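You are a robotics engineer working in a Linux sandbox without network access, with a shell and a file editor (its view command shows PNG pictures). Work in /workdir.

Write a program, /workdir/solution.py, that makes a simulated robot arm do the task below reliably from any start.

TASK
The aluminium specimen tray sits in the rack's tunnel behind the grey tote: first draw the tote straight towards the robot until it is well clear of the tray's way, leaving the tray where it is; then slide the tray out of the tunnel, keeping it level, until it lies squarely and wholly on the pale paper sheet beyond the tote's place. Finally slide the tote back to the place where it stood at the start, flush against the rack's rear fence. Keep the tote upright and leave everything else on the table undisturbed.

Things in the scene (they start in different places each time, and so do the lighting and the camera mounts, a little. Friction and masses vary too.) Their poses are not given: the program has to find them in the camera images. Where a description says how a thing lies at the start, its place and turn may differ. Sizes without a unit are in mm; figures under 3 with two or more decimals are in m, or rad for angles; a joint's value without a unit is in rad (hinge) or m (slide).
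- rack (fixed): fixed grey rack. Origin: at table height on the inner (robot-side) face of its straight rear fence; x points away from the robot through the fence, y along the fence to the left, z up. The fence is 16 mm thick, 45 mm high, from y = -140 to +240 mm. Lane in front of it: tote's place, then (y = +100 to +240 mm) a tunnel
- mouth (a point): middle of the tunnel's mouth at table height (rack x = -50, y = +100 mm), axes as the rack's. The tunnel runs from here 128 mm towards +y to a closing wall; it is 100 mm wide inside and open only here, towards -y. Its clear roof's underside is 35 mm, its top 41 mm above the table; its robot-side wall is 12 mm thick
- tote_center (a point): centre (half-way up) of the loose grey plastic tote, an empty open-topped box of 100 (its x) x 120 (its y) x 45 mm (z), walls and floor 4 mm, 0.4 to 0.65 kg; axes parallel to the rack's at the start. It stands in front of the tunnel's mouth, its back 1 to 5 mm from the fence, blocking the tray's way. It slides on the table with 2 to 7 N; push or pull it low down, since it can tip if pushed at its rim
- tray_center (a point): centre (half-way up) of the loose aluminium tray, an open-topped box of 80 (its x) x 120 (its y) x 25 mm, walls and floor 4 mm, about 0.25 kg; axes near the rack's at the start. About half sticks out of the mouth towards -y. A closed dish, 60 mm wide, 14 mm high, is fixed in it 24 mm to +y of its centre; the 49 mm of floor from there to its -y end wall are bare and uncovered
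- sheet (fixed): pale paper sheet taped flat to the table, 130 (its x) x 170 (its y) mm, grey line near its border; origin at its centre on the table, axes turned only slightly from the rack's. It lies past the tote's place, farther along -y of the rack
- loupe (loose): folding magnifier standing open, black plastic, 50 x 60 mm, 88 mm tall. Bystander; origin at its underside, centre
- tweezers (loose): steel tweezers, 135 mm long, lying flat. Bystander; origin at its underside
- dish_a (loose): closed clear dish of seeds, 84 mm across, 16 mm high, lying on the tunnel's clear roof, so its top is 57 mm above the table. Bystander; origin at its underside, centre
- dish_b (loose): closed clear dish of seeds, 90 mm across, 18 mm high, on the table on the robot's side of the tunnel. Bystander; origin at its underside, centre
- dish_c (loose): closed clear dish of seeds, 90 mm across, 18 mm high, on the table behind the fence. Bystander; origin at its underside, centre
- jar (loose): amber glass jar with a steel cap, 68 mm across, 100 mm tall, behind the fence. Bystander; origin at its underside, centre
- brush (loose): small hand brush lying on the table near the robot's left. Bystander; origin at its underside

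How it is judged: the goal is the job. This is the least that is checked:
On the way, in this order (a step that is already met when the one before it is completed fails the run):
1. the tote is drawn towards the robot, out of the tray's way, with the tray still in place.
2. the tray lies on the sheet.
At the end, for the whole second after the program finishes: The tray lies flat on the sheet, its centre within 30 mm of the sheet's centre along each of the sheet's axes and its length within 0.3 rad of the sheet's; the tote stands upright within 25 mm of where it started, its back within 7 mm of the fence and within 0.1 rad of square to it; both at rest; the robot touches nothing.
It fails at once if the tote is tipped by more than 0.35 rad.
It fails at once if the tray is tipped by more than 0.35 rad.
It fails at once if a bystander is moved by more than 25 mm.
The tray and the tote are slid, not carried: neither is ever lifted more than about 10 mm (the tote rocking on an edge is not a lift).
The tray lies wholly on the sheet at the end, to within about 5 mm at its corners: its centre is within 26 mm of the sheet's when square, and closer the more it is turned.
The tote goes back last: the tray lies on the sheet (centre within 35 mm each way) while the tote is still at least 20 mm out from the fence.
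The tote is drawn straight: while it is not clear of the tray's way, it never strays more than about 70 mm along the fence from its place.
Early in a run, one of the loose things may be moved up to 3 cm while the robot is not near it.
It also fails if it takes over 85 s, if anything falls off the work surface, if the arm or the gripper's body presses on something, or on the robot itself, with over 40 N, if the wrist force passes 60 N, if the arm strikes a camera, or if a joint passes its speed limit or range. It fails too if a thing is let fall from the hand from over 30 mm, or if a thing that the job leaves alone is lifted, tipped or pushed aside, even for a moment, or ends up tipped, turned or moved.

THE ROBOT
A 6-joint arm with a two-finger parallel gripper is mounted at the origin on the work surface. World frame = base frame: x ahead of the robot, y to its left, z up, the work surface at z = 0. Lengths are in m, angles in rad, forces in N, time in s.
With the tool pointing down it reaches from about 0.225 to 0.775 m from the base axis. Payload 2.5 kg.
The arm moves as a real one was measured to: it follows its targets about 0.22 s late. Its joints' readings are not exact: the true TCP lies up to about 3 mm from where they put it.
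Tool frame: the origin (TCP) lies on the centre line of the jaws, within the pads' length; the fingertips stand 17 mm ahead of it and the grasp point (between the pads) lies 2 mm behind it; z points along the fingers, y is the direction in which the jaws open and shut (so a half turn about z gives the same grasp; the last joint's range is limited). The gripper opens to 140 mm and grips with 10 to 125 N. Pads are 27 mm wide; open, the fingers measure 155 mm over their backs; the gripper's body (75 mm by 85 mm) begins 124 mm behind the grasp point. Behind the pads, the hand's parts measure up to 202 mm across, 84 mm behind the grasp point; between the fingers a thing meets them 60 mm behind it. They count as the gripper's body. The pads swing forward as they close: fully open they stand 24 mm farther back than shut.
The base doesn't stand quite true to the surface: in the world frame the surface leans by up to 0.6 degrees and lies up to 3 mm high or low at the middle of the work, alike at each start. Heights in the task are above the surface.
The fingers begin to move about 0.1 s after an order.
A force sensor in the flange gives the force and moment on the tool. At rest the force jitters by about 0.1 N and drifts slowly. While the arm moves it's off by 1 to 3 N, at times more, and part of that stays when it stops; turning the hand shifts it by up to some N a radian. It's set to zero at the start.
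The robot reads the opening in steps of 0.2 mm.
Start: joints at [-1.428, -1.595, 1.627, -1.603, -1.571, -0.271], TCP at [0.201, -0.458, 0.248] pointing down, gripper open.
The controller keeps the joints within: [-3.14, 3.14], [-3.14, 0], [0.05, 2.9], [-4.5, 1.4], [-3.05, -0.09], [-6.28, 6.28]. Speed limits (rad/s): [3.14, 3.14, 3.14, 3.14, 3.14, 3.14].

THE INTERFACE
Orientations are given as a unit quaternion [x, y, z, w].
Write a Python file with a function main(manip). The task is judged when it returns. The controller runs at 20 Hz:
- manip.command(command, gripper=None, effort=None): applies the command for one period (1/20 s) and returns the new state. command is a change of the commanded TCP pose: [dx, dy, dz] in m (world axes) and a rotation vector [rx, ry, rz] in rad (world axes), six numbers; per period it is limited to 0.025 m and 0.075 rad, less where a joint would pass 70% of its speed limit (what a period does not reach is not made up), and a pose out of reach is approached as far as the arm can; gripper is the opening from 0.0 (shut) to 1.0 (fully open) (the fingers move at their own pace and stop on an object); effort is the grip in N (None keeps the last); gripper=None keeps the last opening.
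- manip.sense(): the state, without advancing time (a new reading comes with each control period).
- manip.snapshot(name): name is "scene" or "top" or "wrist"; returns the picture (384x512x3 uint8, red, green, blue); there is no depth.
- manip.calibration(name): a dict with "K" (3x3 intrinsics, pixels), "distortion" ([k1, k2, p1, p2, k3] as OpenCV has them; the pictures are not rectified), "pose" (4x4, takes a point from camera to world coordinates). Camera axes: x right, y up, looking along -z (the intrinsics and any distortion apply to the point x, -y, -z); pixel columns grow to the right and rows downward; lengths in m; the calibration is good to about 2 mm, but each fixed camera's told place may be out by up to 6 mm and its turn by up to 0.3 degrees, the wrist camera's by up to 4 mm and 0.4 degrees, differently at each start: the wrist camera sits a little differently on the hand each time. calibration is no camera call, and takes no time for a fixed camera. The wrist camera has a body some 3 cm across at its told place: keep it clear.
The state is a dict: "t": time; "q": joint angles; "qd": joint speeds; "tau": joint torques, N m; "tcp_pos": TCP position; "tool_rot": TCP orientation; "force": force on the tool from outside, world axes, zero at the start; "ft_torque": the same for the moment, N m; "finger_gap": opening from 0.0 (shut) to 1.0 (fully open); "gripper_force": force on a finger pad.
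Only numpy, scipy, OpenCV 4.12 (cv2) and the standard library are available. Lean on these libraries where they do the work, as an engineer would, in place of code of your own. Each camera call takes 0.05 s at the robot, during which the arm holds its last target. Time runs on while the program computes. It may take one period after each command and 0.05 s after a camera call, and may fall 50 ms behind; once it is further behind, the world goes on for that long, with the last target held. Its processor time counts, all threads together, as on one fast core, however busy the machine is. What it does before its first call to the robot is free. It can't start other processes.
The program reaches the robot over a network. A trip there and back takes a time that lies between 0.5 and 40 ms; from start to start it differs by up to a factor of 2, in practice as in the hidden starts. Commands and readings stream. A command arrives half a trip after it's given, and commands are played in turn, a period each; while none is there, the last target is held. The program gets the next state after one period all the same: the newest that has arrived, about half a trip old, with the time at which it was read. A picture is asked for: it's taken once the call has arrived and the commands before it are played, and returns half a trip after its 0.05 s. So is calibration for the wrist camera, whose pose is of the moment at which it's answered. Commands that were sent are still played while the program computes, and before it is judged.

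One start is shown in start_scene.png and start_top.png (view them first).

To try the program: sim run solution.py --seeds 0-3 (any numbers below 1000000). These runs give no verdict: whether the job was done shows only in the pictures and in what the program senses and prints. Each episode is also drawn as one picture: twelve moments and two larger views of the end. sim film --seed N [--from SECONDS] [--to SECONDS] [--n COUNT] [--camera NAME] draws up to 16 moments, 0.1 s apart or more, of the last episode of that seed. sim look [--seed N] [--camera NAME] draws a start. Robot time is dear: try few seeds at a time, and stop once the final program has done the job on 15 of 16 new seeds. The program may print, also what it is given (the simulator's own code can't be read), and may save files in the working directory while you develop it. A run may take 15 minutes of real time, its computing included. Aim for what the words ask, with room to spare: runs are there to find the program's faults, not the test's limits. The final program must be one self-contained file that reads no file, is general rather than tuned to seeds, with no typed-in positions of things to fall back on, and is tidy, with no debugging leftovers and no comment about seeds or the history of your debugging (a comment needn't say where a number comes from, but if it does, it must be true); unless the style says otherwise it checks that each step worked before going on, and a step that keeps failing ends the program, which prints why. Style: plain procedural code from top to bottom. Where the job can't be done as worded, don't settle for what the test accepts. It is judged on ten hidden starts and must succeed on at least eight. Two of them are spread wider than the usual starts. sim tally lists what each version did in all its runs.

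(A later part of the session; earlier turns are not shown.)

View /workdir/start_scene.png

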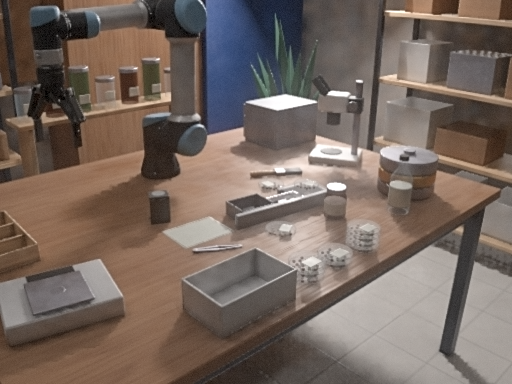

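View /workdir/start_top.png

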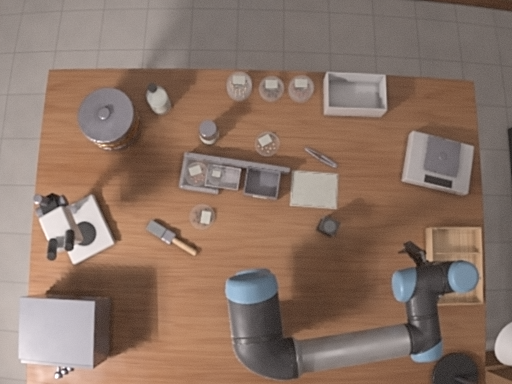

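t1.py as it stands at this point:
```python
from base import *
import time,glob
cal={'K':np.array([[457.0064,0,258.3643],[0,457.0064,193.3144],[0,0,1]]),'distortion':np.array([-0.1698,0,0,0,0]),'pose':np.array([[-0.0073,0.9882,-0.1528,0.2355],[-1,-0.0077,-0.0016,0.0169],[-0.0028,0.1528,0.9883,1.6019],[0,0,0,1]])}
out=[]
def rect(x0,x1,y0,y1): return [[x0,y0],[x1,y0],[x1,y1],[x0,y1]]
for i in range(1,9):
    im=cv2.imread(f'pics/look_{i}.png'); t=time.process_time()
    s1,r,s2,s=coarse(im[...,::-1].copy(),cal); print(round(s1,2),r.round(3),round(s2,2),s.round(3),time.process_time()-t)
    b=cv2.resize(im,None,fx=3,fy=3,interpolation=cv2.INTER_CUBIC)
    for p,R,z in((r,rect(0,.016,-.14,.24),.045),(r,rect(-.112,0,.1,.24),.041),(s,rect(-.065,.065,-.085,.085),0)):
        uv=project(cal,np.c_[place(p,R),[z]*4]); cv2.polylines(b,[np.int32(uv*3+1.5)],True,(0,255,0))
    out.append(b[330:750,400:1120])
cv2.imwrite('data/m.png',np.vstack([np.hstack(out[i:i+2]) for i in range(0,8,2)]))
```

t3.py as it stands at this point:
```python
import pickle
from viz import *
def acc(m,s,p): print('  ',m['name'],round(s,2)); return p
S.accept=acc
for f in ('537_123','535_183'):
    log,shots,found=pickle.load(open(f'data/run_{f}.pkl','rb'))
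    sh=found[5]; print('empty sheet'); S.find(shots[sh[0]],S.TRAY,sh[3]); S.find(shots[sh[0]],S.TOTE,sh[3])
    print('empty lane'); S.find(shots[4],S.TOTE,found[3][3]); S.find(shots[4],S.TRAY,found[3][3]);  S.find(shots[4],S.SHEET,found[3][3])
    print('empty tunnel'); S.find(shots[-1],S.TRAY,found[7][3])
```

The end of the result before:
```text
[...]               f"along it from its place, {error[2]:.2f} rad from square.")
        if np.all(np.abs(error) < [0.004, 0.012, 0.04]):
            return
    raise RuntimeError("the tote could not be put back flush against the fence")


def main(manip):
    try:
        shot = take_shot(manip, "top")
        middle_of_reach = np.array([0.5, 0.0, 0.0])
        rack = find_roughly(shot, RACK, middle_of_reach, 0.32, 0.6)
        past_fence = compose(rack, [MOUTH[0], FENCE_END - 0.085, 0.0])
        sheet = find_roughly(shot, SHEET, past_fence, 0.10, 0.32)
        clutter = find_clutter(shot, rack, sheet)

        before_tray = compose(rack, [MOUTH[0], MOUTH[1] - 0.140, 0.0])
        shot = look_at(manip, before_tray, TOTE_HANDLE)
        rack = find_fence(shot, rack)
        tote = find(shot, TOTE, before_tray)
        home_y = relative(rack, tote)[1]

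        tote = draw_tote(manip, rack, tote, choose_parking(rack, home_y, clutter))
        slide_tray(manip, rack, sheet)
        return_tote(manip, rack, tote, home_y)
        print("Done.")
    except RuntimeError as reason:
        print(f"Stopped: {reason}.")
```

```bash
cd /workdir; sim run solution.py --seeds 2000-2003; sim run solution.py --seeds 2004-2007
```

```text
seed 2000: ran (51.39 s, 2.63 s of it while the program computed)
  peaks (forces smoothed over 0.04 s; joint_speed as a share of its limit): {'wrist_N': 18.49, 'joint_speed': 0.54}
  printed:
    Tote drawn: 49 mm clear of the lane.
    Tray slid: 1, 1 mm and -0.00 rad from its place on the sheet.
    Tote back: -0.5 mm from the fence, 0 mm along it from its place, 0.00 rad from square.
    Done.
seed 2001: ran (49.82 s, 2.64 s of it while the program computed)
  peaks (forces smoothed over 0.04 s; joint_speed as a share of its limit): {'wrist_N': 14.86, 'joint_speed': 0.46}
  printed:
    Tote drawn: 47 mm clear of the lane.
    Tray slid: 5, 2 mm and -0.00 rad from its place on the sheet.
    Tote back: 0.5 mm from the fence, -1 mm along it from its place, 0.00 rad from square.
    Done.
seed 2002: ran (50.93 s, 2.69 s of it while the program computed)
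  peaks (forces smoothed over 0.04 s; joint_speed as a share of its limit): {'wrist_N': 15.39, 'joint_speed': 0.53}
  printed:
    Tote drawn: 48 mm clear of the lane.
    Tray slid: 0, 2 mm and -0.00 rad from its place on the sheet.
    Tote back: 1.5 mm from the fence, 1 mm along it from its place, -0.00 rad from square.
    Done.
seed 2003: ran (50.03 s, 2.18 s of it while the program computed)
  peaks (forces smoothed over 0.04 s; joint_speed as a share of its limit): {'wrist_N': 18.04, 'joint_speed': 0.45}
  printed:
    Tote drawn: 47 mm clear of the lane.
    Tray slid: -4, -1 mm and -0.00 rad from its place on the sheet.
    Tote back: 1.2 mm from the fence, -0 mm along it from its place, 0.00 rad from square.
    Done.
seed 2000 drawn, picture: /workdir/pics/film_14_2000.png
seed 2001 drawn, picture: /workdir/pics/film_14_2001.png
seed 2002 drawn, picture: /workdir/pics/film_14_2002.png
seed 2003 drawn, picture: /workdir/pics/film_14_2003.png
4 run
seed 2004: ran (51.01 s, 2.74 s of it while the program computed)
  peaks (forces smoothed over 0.04 s; joint_speed as a share of its limit): {'wrist_N': 17.09, 'joint_speed': 0.44}
  printed:
    Tote drawn: 47 mm clear of the lane.
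    Tray slid: 4, 3 mm and -0.00 rad from its place on the sheet.
    Tote back: -0.3 mm from the fence, -1 mm along it from its place, 0.00 rad from square.
    Done.
seed 2005: ran (51.72 s, 2.86 s of it while the program computed)
  peaks (forces smoothed over 0.04 s; joint_speed as a share of its limit): {'wrist_N': 19.18, 'joint_speed': 0.54}
  printed:
    Tote drawn: 52 mm clear of the lane.
    Tray slid: -5, -2 mm and -0.00 rad from its place on the sheet.
    Tote back: 1.0 mm from the fence, 0 mm along it from its place, 0.00 rad from square.
    Done.
seed 2006: ran (50.11 s, 2.62 s of it while the program computed)
  peaks (forces smoothed over 0.04 s; joint_speed as a share of its limit): {'wrist_N': 17.77, 'joint_speed': 0.52}
  printed:
    Tote drawn: 46 mm clear of the lane.
    Tray slid: -3, 4 mm and -0.00 rad from its place on the sheet.
    Tote back: 0.5 mm from the fence, -0 mm along it from its place, 0.00 rad from square.
    Done.
seed 2007: ran (50.93 s, 2.77 s of it while the program computed)
  peaks (forces smoothed over 0.04 s; joint_speed as a share of its limit): {'wrist_N': 17.29, 'joint_speed': 0.45}
  printed:
    Tote drawn: 53 mm clear of the lane.
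    Tray slid: 1, -2 mm and -0.00 rad from its place on the sheet.
    Tote back: 0.5 mm from the fence, -0 mm along it from its place, 0.00 rad from square.
    Done.
seed 2004 drawn, picture: /workdir/pics/film_18_2004.png
seed 2005 drawn, picture: /workdir/pics/film_18_2005.png
seed 2006 drawn, picture: /workdir/pics/film_18_2006.png
seed 2007 drawn, picture: /workdir/pics/film_18_2007.png
4 run
```

```bash
cd /workdir; sim tally; cat > cmp.py <<'E'
import sys,glob,subprocess,cv2,numpy as np
out=[]
for s in range(int(sys.argv[1]),int(sys.argv[2])+1):
    f=subprocess.run(['sim','look','--seed',str(s),'--camera','top'],capture_output=True,text=True).stdout.split()[-1]
    a=cv2.resize(cv2.imread(f),(600,450)); F=cv2.imread(glob.glob(f'pics/film_*_{s}.png')[0])
    b=F[-450:,600:]; w=cv2.resize(F[-450:-150,130:430],(230,230))
    c=lambda i:i[110:340,150:470]
    o=np.hstack([c(a),c(cv2.addWeighted(a,.5,b,.5,0)),w]); cv2.putText(o,str(s),(5,20),0,.6,(0,255,0)); out.append(o)
cv2.imwrite('data/m.png',np.vstack([np.hstack(out[i:i+2]) for i in range(0,len(out),2)]))
E
python3 cmp.py 2000 2007
```

View /workdir/data/m.png

```text
version 1, probe0.py: 1 runs, on seeds 0; peak wrist force 0 N, highest fall 0 mm, largest shift of a thing to be left alone 0 mm
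version 2, probe1.py: 2 runs, on seeds 1-2; peak wrist force 53 N, highest fall 0 mm, largest shift of a thing to be left alone 0 mm
version 3, dev.py: 2 runs, on seeds 0-1; peak wrist force 18 N, highest fall 0 mm, largest shift of a thing to be left alone 4 mm
version 4, dev.py: 3 runs, on seeds 5-7; peak wrist force 17 N, highest fall 0 mm, largest shift of a thing to be left alone 5 mm
version 5, dev.py: 1 runs, on seeds 118; peak wrist force 17 N, highest fall 0 mm, largest shift of a thing to be left alone 3 mm
version 6, fault.py: 1 runs, on seeds 109; peak wrist force 22 N, highest fall 0 mm, largest shift of a thing to be left alone 3 mm
version 7, solution.py as it stands: 8 runs, on seeds 2000-2007; peak wrist force 19 N, highest fall 0 mm, largest shift of a thing to be left alone 4 mm
```

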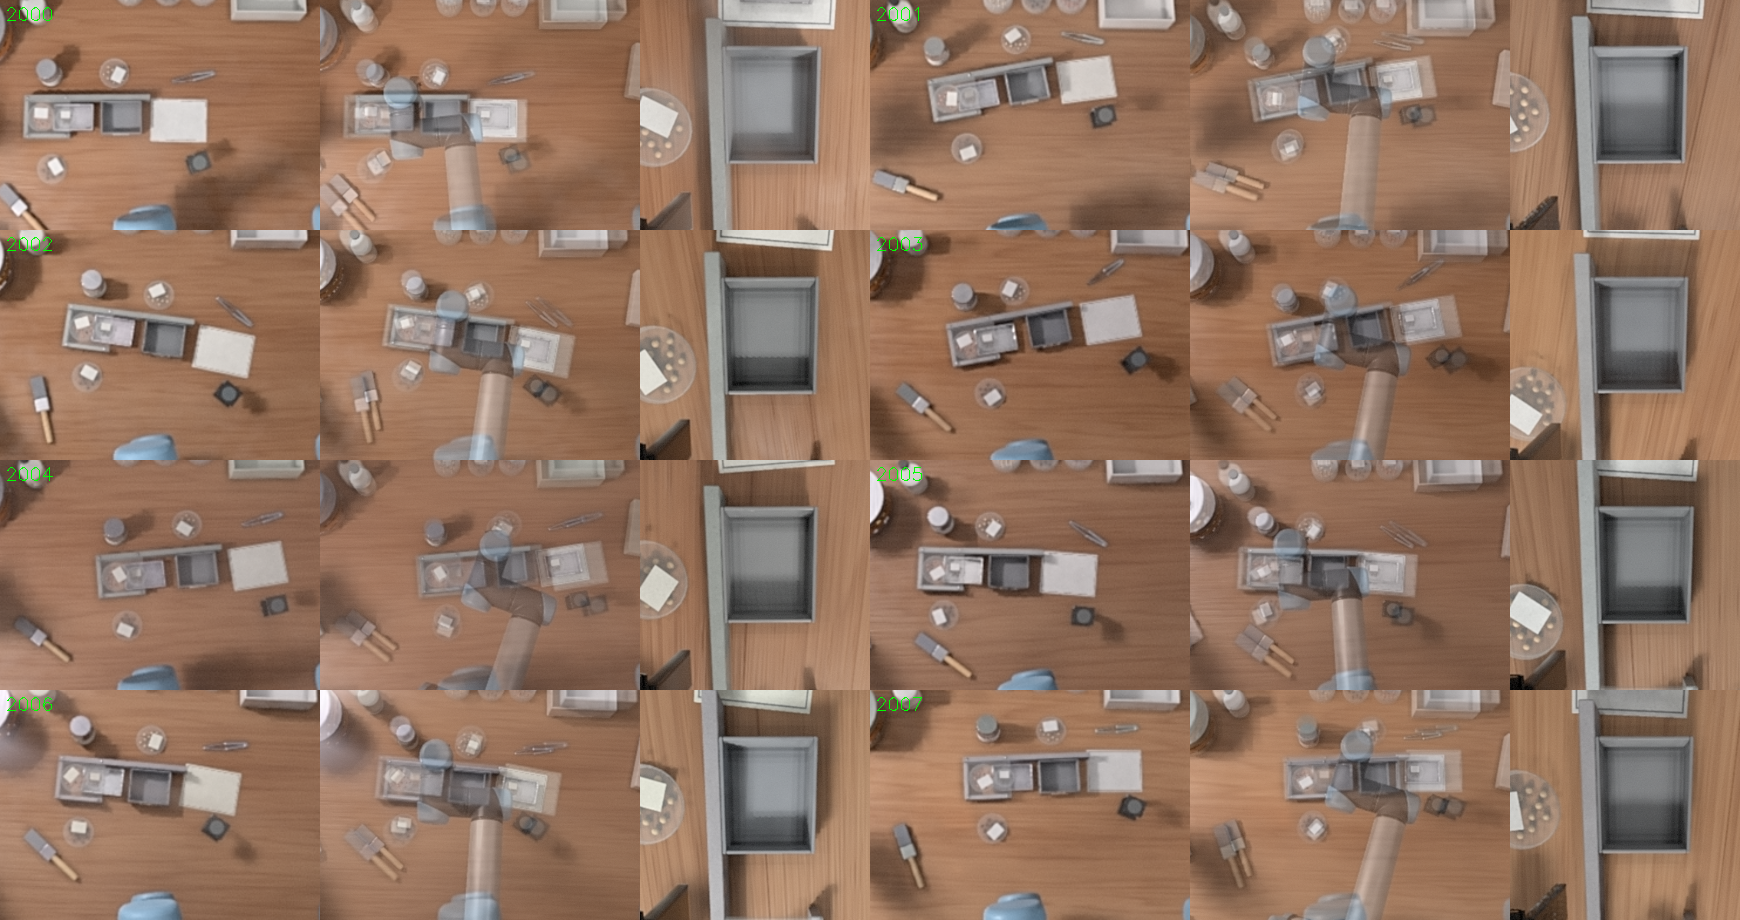

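```bash
cd /workdir; python3 - <<'E'
import pickle,numpy as np,solution as S
for n,f in ((0,'537_123'),(1,'535_183'),(5,'523_190'),(6,'543_-13'),(7,'655_-14'),(118,'542_216')):
    F=pickle.load(open(f'data/run_{f}.pkl','rb'))[2]
    print(n,'tote end - start (mm)',(S.relative(F[3][3],F[-1][3])[:2]*1000).round(1))
E
for s in 2000 2001 2002 2003 2004 2005 2006 2007 5 6 7 118; do sim film --seed $s --n 2 --camera top; done | awk '{print $2}' > data/parts.txt; python3 -c "
import cv2
f=open('data/parts.txt').read().split();print(f[0],cv2.imread(f[0]).shape); cv2.imwrite('data/m.png',cv2.imread(f[0]))"
```

View /workdir/data/m.png

```text
0 tote end - start (mm) [ 2.7 -0. ]
1 tote end - start (mm) [ 3.5 -0.1]
5 tote end - start (mm) [ 4.6 -0. ]
6 tote end - start (mm) [ 1. -0.]
7 tote end - start (mm) [ 4.6 -0. ]
118 tote end - start (mm) [3.9 0. ]
/workdir/pics/part_1_2000.png (450, 1200, 3)
```

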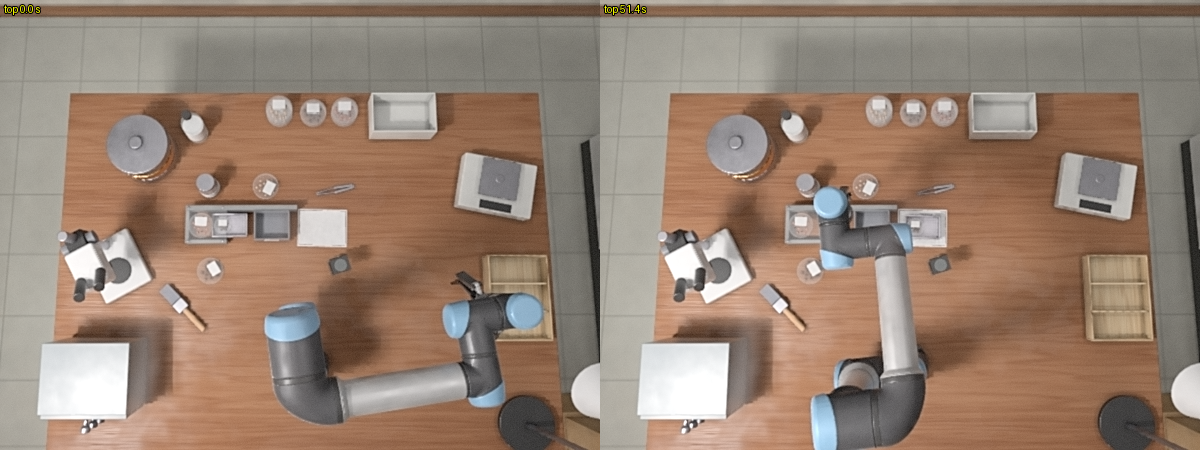

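```bash
cd /workdir; cat > diff.py <<'E'
import cv2,numpy as np
out=[]
for f in open('data/parts.txt').read().split():
    F=cv2.imread(f); c=lambda i:cv2.resize(i[130:340,145:440],None,fx=1.1,fy=1.1,interpolation=cv2.INTER_CUBIC)
    a,b=F[:,:600],F[:,600:]
    o=np.hstack([c(b),c(np.uint8(np.clip(128+2*(b.astype(int)-a),0,255)))]); cv2.putText(o,f.split('_')[-1][:-4],(5,20),0,.6,(0,255,0)); out.append(o)
while len(out)%3: out.append(0*out[0])
cv2.imwrite('data/m.png',np.vstack([np.hstack(out[i:i+3]) for i in range(0,len(out),3)]))
E
python3 diff.py
```

View /workdir/data/m.png

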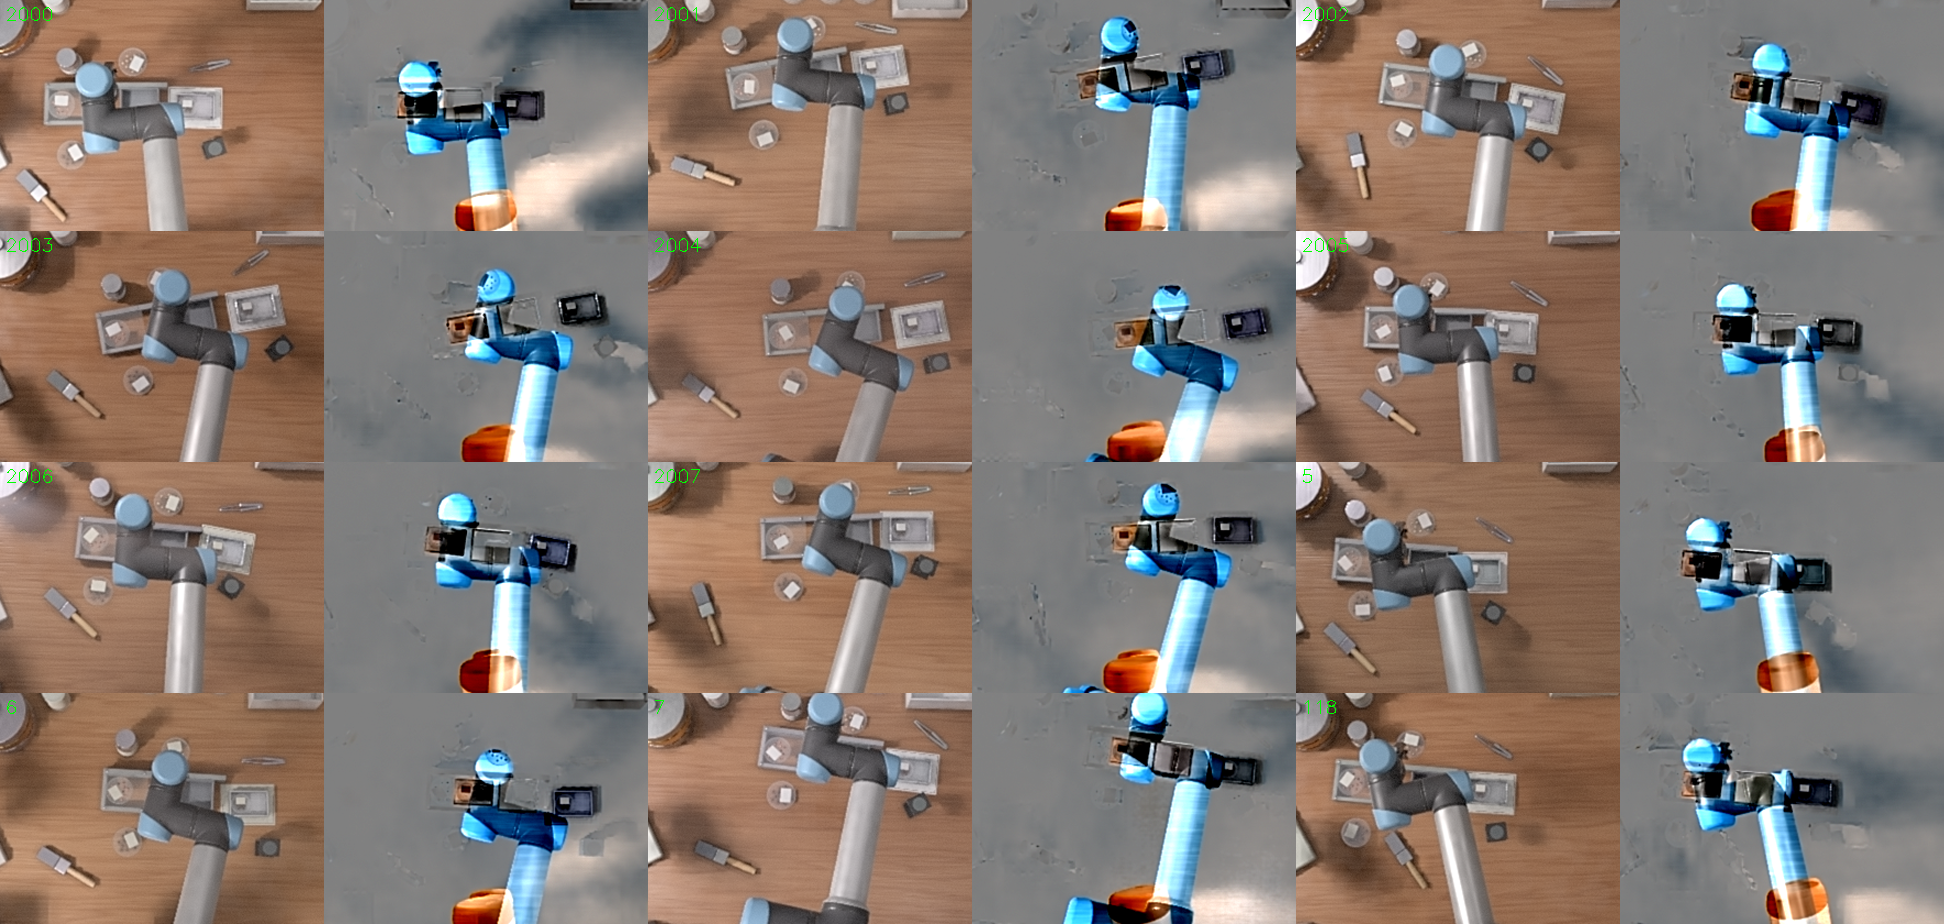

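```bash
cd /workdir; sim run solution.py --seeds 2008-2011; sim run solution.py --seeds 2012-2015; for s in $(seq 2008 2015); do sim film --seed $s --n 2 --camera top; done | awk '{print $2}' > data/parts.txt; python3 diff.py; sim tally | tail -1
```

View /workdir/data/m.png

```text
seed 2008: ran (51.44 s, 2.7 s of it while the program computed)
  peaks (forces smoothed over 0.04 s; joint_speed as a share of its limit): {'wrist_N': 18.36, 'joint_speed': 0.57}
  printed:
    Tote drawn: 50 mm clear of the lane.
    Tray slid: -5, -1 mm and -0.00 rad from its place on the sheet.
    Tote back: 2.0 mm from the fence, 0 mm along it from its place, 0.00 rad from square.
    Done.
seed 2009: ran (51.18 s, 2.52 s of it while the program computed)
  peaks (forces smoothed over 0.04 s; joint_speed as a share of its limit): {'wrist_N': 14.16, 'joint_speed': 0.5}
  printed:
    Tote drawn: 50 mm clear of the lane.
    Tray slid: -4, -0 mm and 0.00 rad from its place on the sheet.
    Tote back: 1.7 mm from the fence, 0 mm along it from its place, 0.00 rad from square.
    Done.
seed 2010: ran (50.02 s, 2.34 s of it while the program computed)
  peaks (forces smoothed over 0.04 s; joint_speed as a share of its limit): {'wrist_N': 16.95, 'joint_speed': 0.48}
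  printed:
    Tote drawn: 49 mm clear of the lane.
    Tray slid: -3, -0 mm and -0.00 rad from its place on the sheet.
    Tote back: 1.5 mm from the fence, -0 mm along it from its place, -0.00 rad from square.
    Done.
seed 2011: ran (51.73 s, 2.67 s of it while the program computed)
  peaks (forces smoothed over 0.04 s; joint_speed as a share of its limit): {'wrist_N': 18.62, 'joint_speed': 0.49}
  printed:
    Tote drawn: 51 mm clear of the lane.
    Tray slid: 0, -1 mm and -0.00 rad from its place on the sheet.
    Tote back: -0.8 mm from the fence, -1 mm along it from its place, 0.00 rad from square.
    Done.
seed 2008 drawn, picture: /workdir/pics/film_22_2008.png
seed 2009 drawn, picture: /workdir/pics/film_22_2009.png
seed 2010 drawn, picture: /workdir/pics/film_22_2010.png
seed 2011 drawn, picture: /workdir/pics/film_22_2011.png
4 run
seed 2012: ran (51.35 s, 2.81 s of it while the program computed)
  peaks (forces smoothed over 0.04 s; joint_speed as a share of its limit): {'wrist_N': 15.63, 'joint_speed': 0.55}
  printed:
    Tote drawn: 49 mm clear of the lane.
    Tray slid: 4, -0 mm and -0.00 rad from its place on the sheet.
    Tote back: 0.7 mm from the fence, -0 mm along it from its place, -0.00 rad from square.
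    Done.
seed 2013: ran (51.1 s, 2.49 s of it while the program computed)
  peaks (forces smoothed over 0.04 s; joint_speed as a share of its limit): {'wrist_N': 17.45, 'joint_speed': 0.45}
  printed:
    Tote drawn: 50 mm clear of the lane.
    Tray slid: -3, -5 mm and -0.00 rad from its place on the sheet.
    Tote back: 1.5 mm from the fence, -0 mm along it from its place, -0.00 rad from square.
    Done.
seed 2014: ran (52.03 s, 2.42 s of it while the program computed)
  peaks (forces smoothed over 0.04 s; joint_speed as a share of its limit): {'wrist_N': 16.27, 'joint_speed': 0.53}
  printed:
    Tote drawn: 51 mm clear of the lane.
    Tray slid: -3, -0 mm and -0.00 rad from its place on the sheet.
    Tote back: -0.0 mm from the fence, -0 mm along it from its place, -0.00 rad from square.
    Done.
seed 2015: ran (50.29 s, 2.3 s of it while the program computed)
  peaks (forces smoothed over 0.04 s; joint_speed as a share of its limit): {'wrist_N': 17.01, 'joint_speed': 0.46}
  printed:
    Tote drawn: 47 mm clear of the lane.
    Tray slid: -4, -1 mm and -0.00 rad from its place on the sheet.
    Tote back: -0.0 mm from the fence, -0 mm along it from its place, 0.00 rad from square.
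    Done.
seed 2012 drawn, picture: /workdir/pics/film_26_2012.png
seed 2013 drawn, picture: /workdir/pics/film_26_2013.png
seed 2014 drawn, picture: /workdir/pics/film_26_2014.png
seed 2015 drawn, picture: /workdir/pics/film_26_2015.png
4 run
version 7, solution.py as it stands: 16 runs, on seeds 2000-2015; peak wrist force 19 N, highest fall 0 mm, largest shift of a thing to be left alone 4 mm
```

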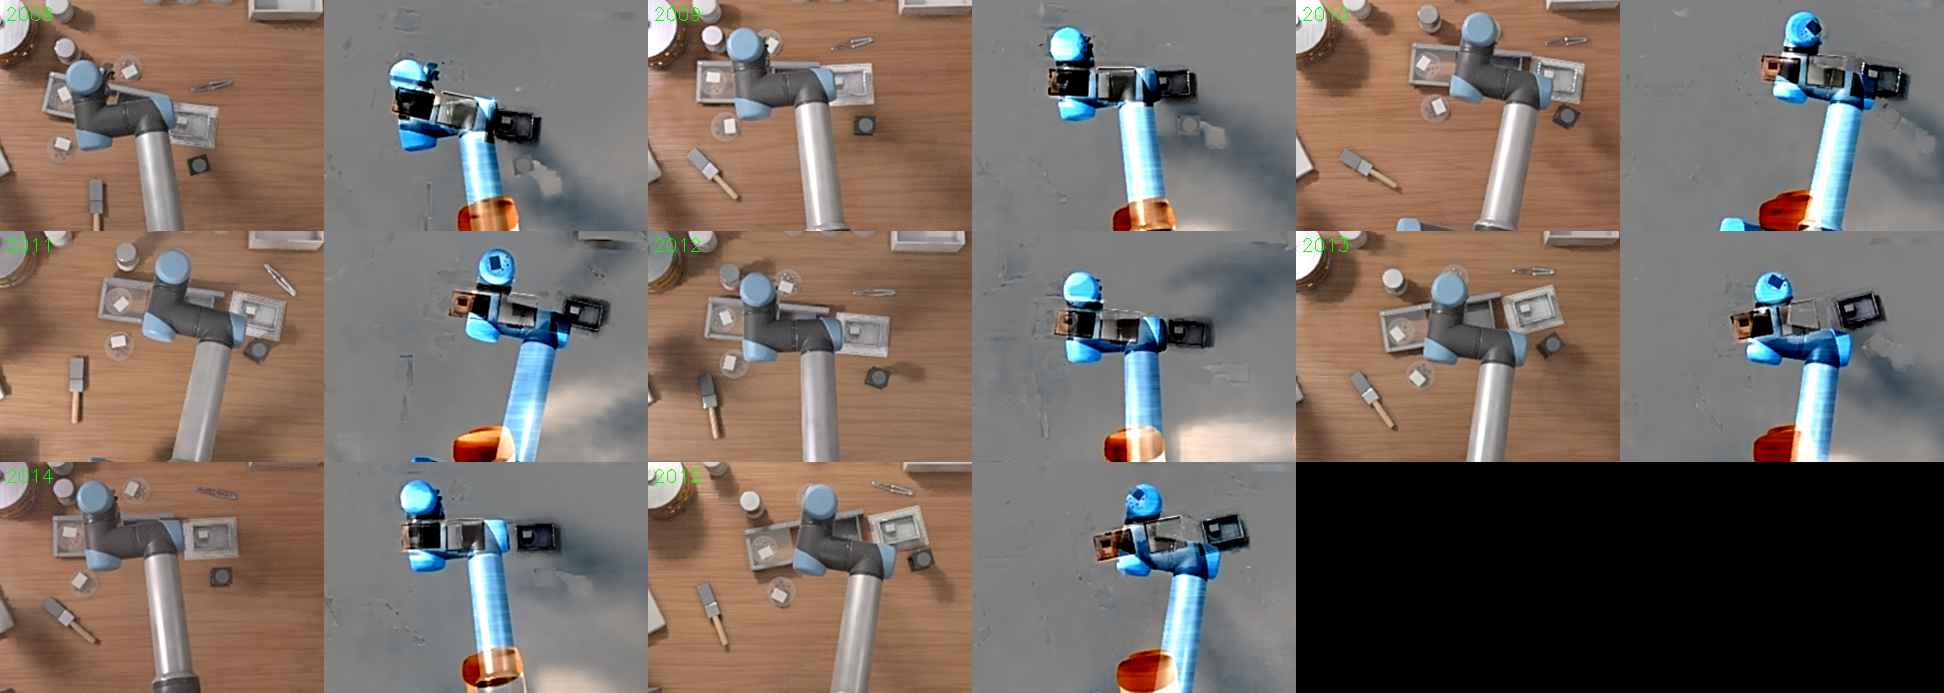

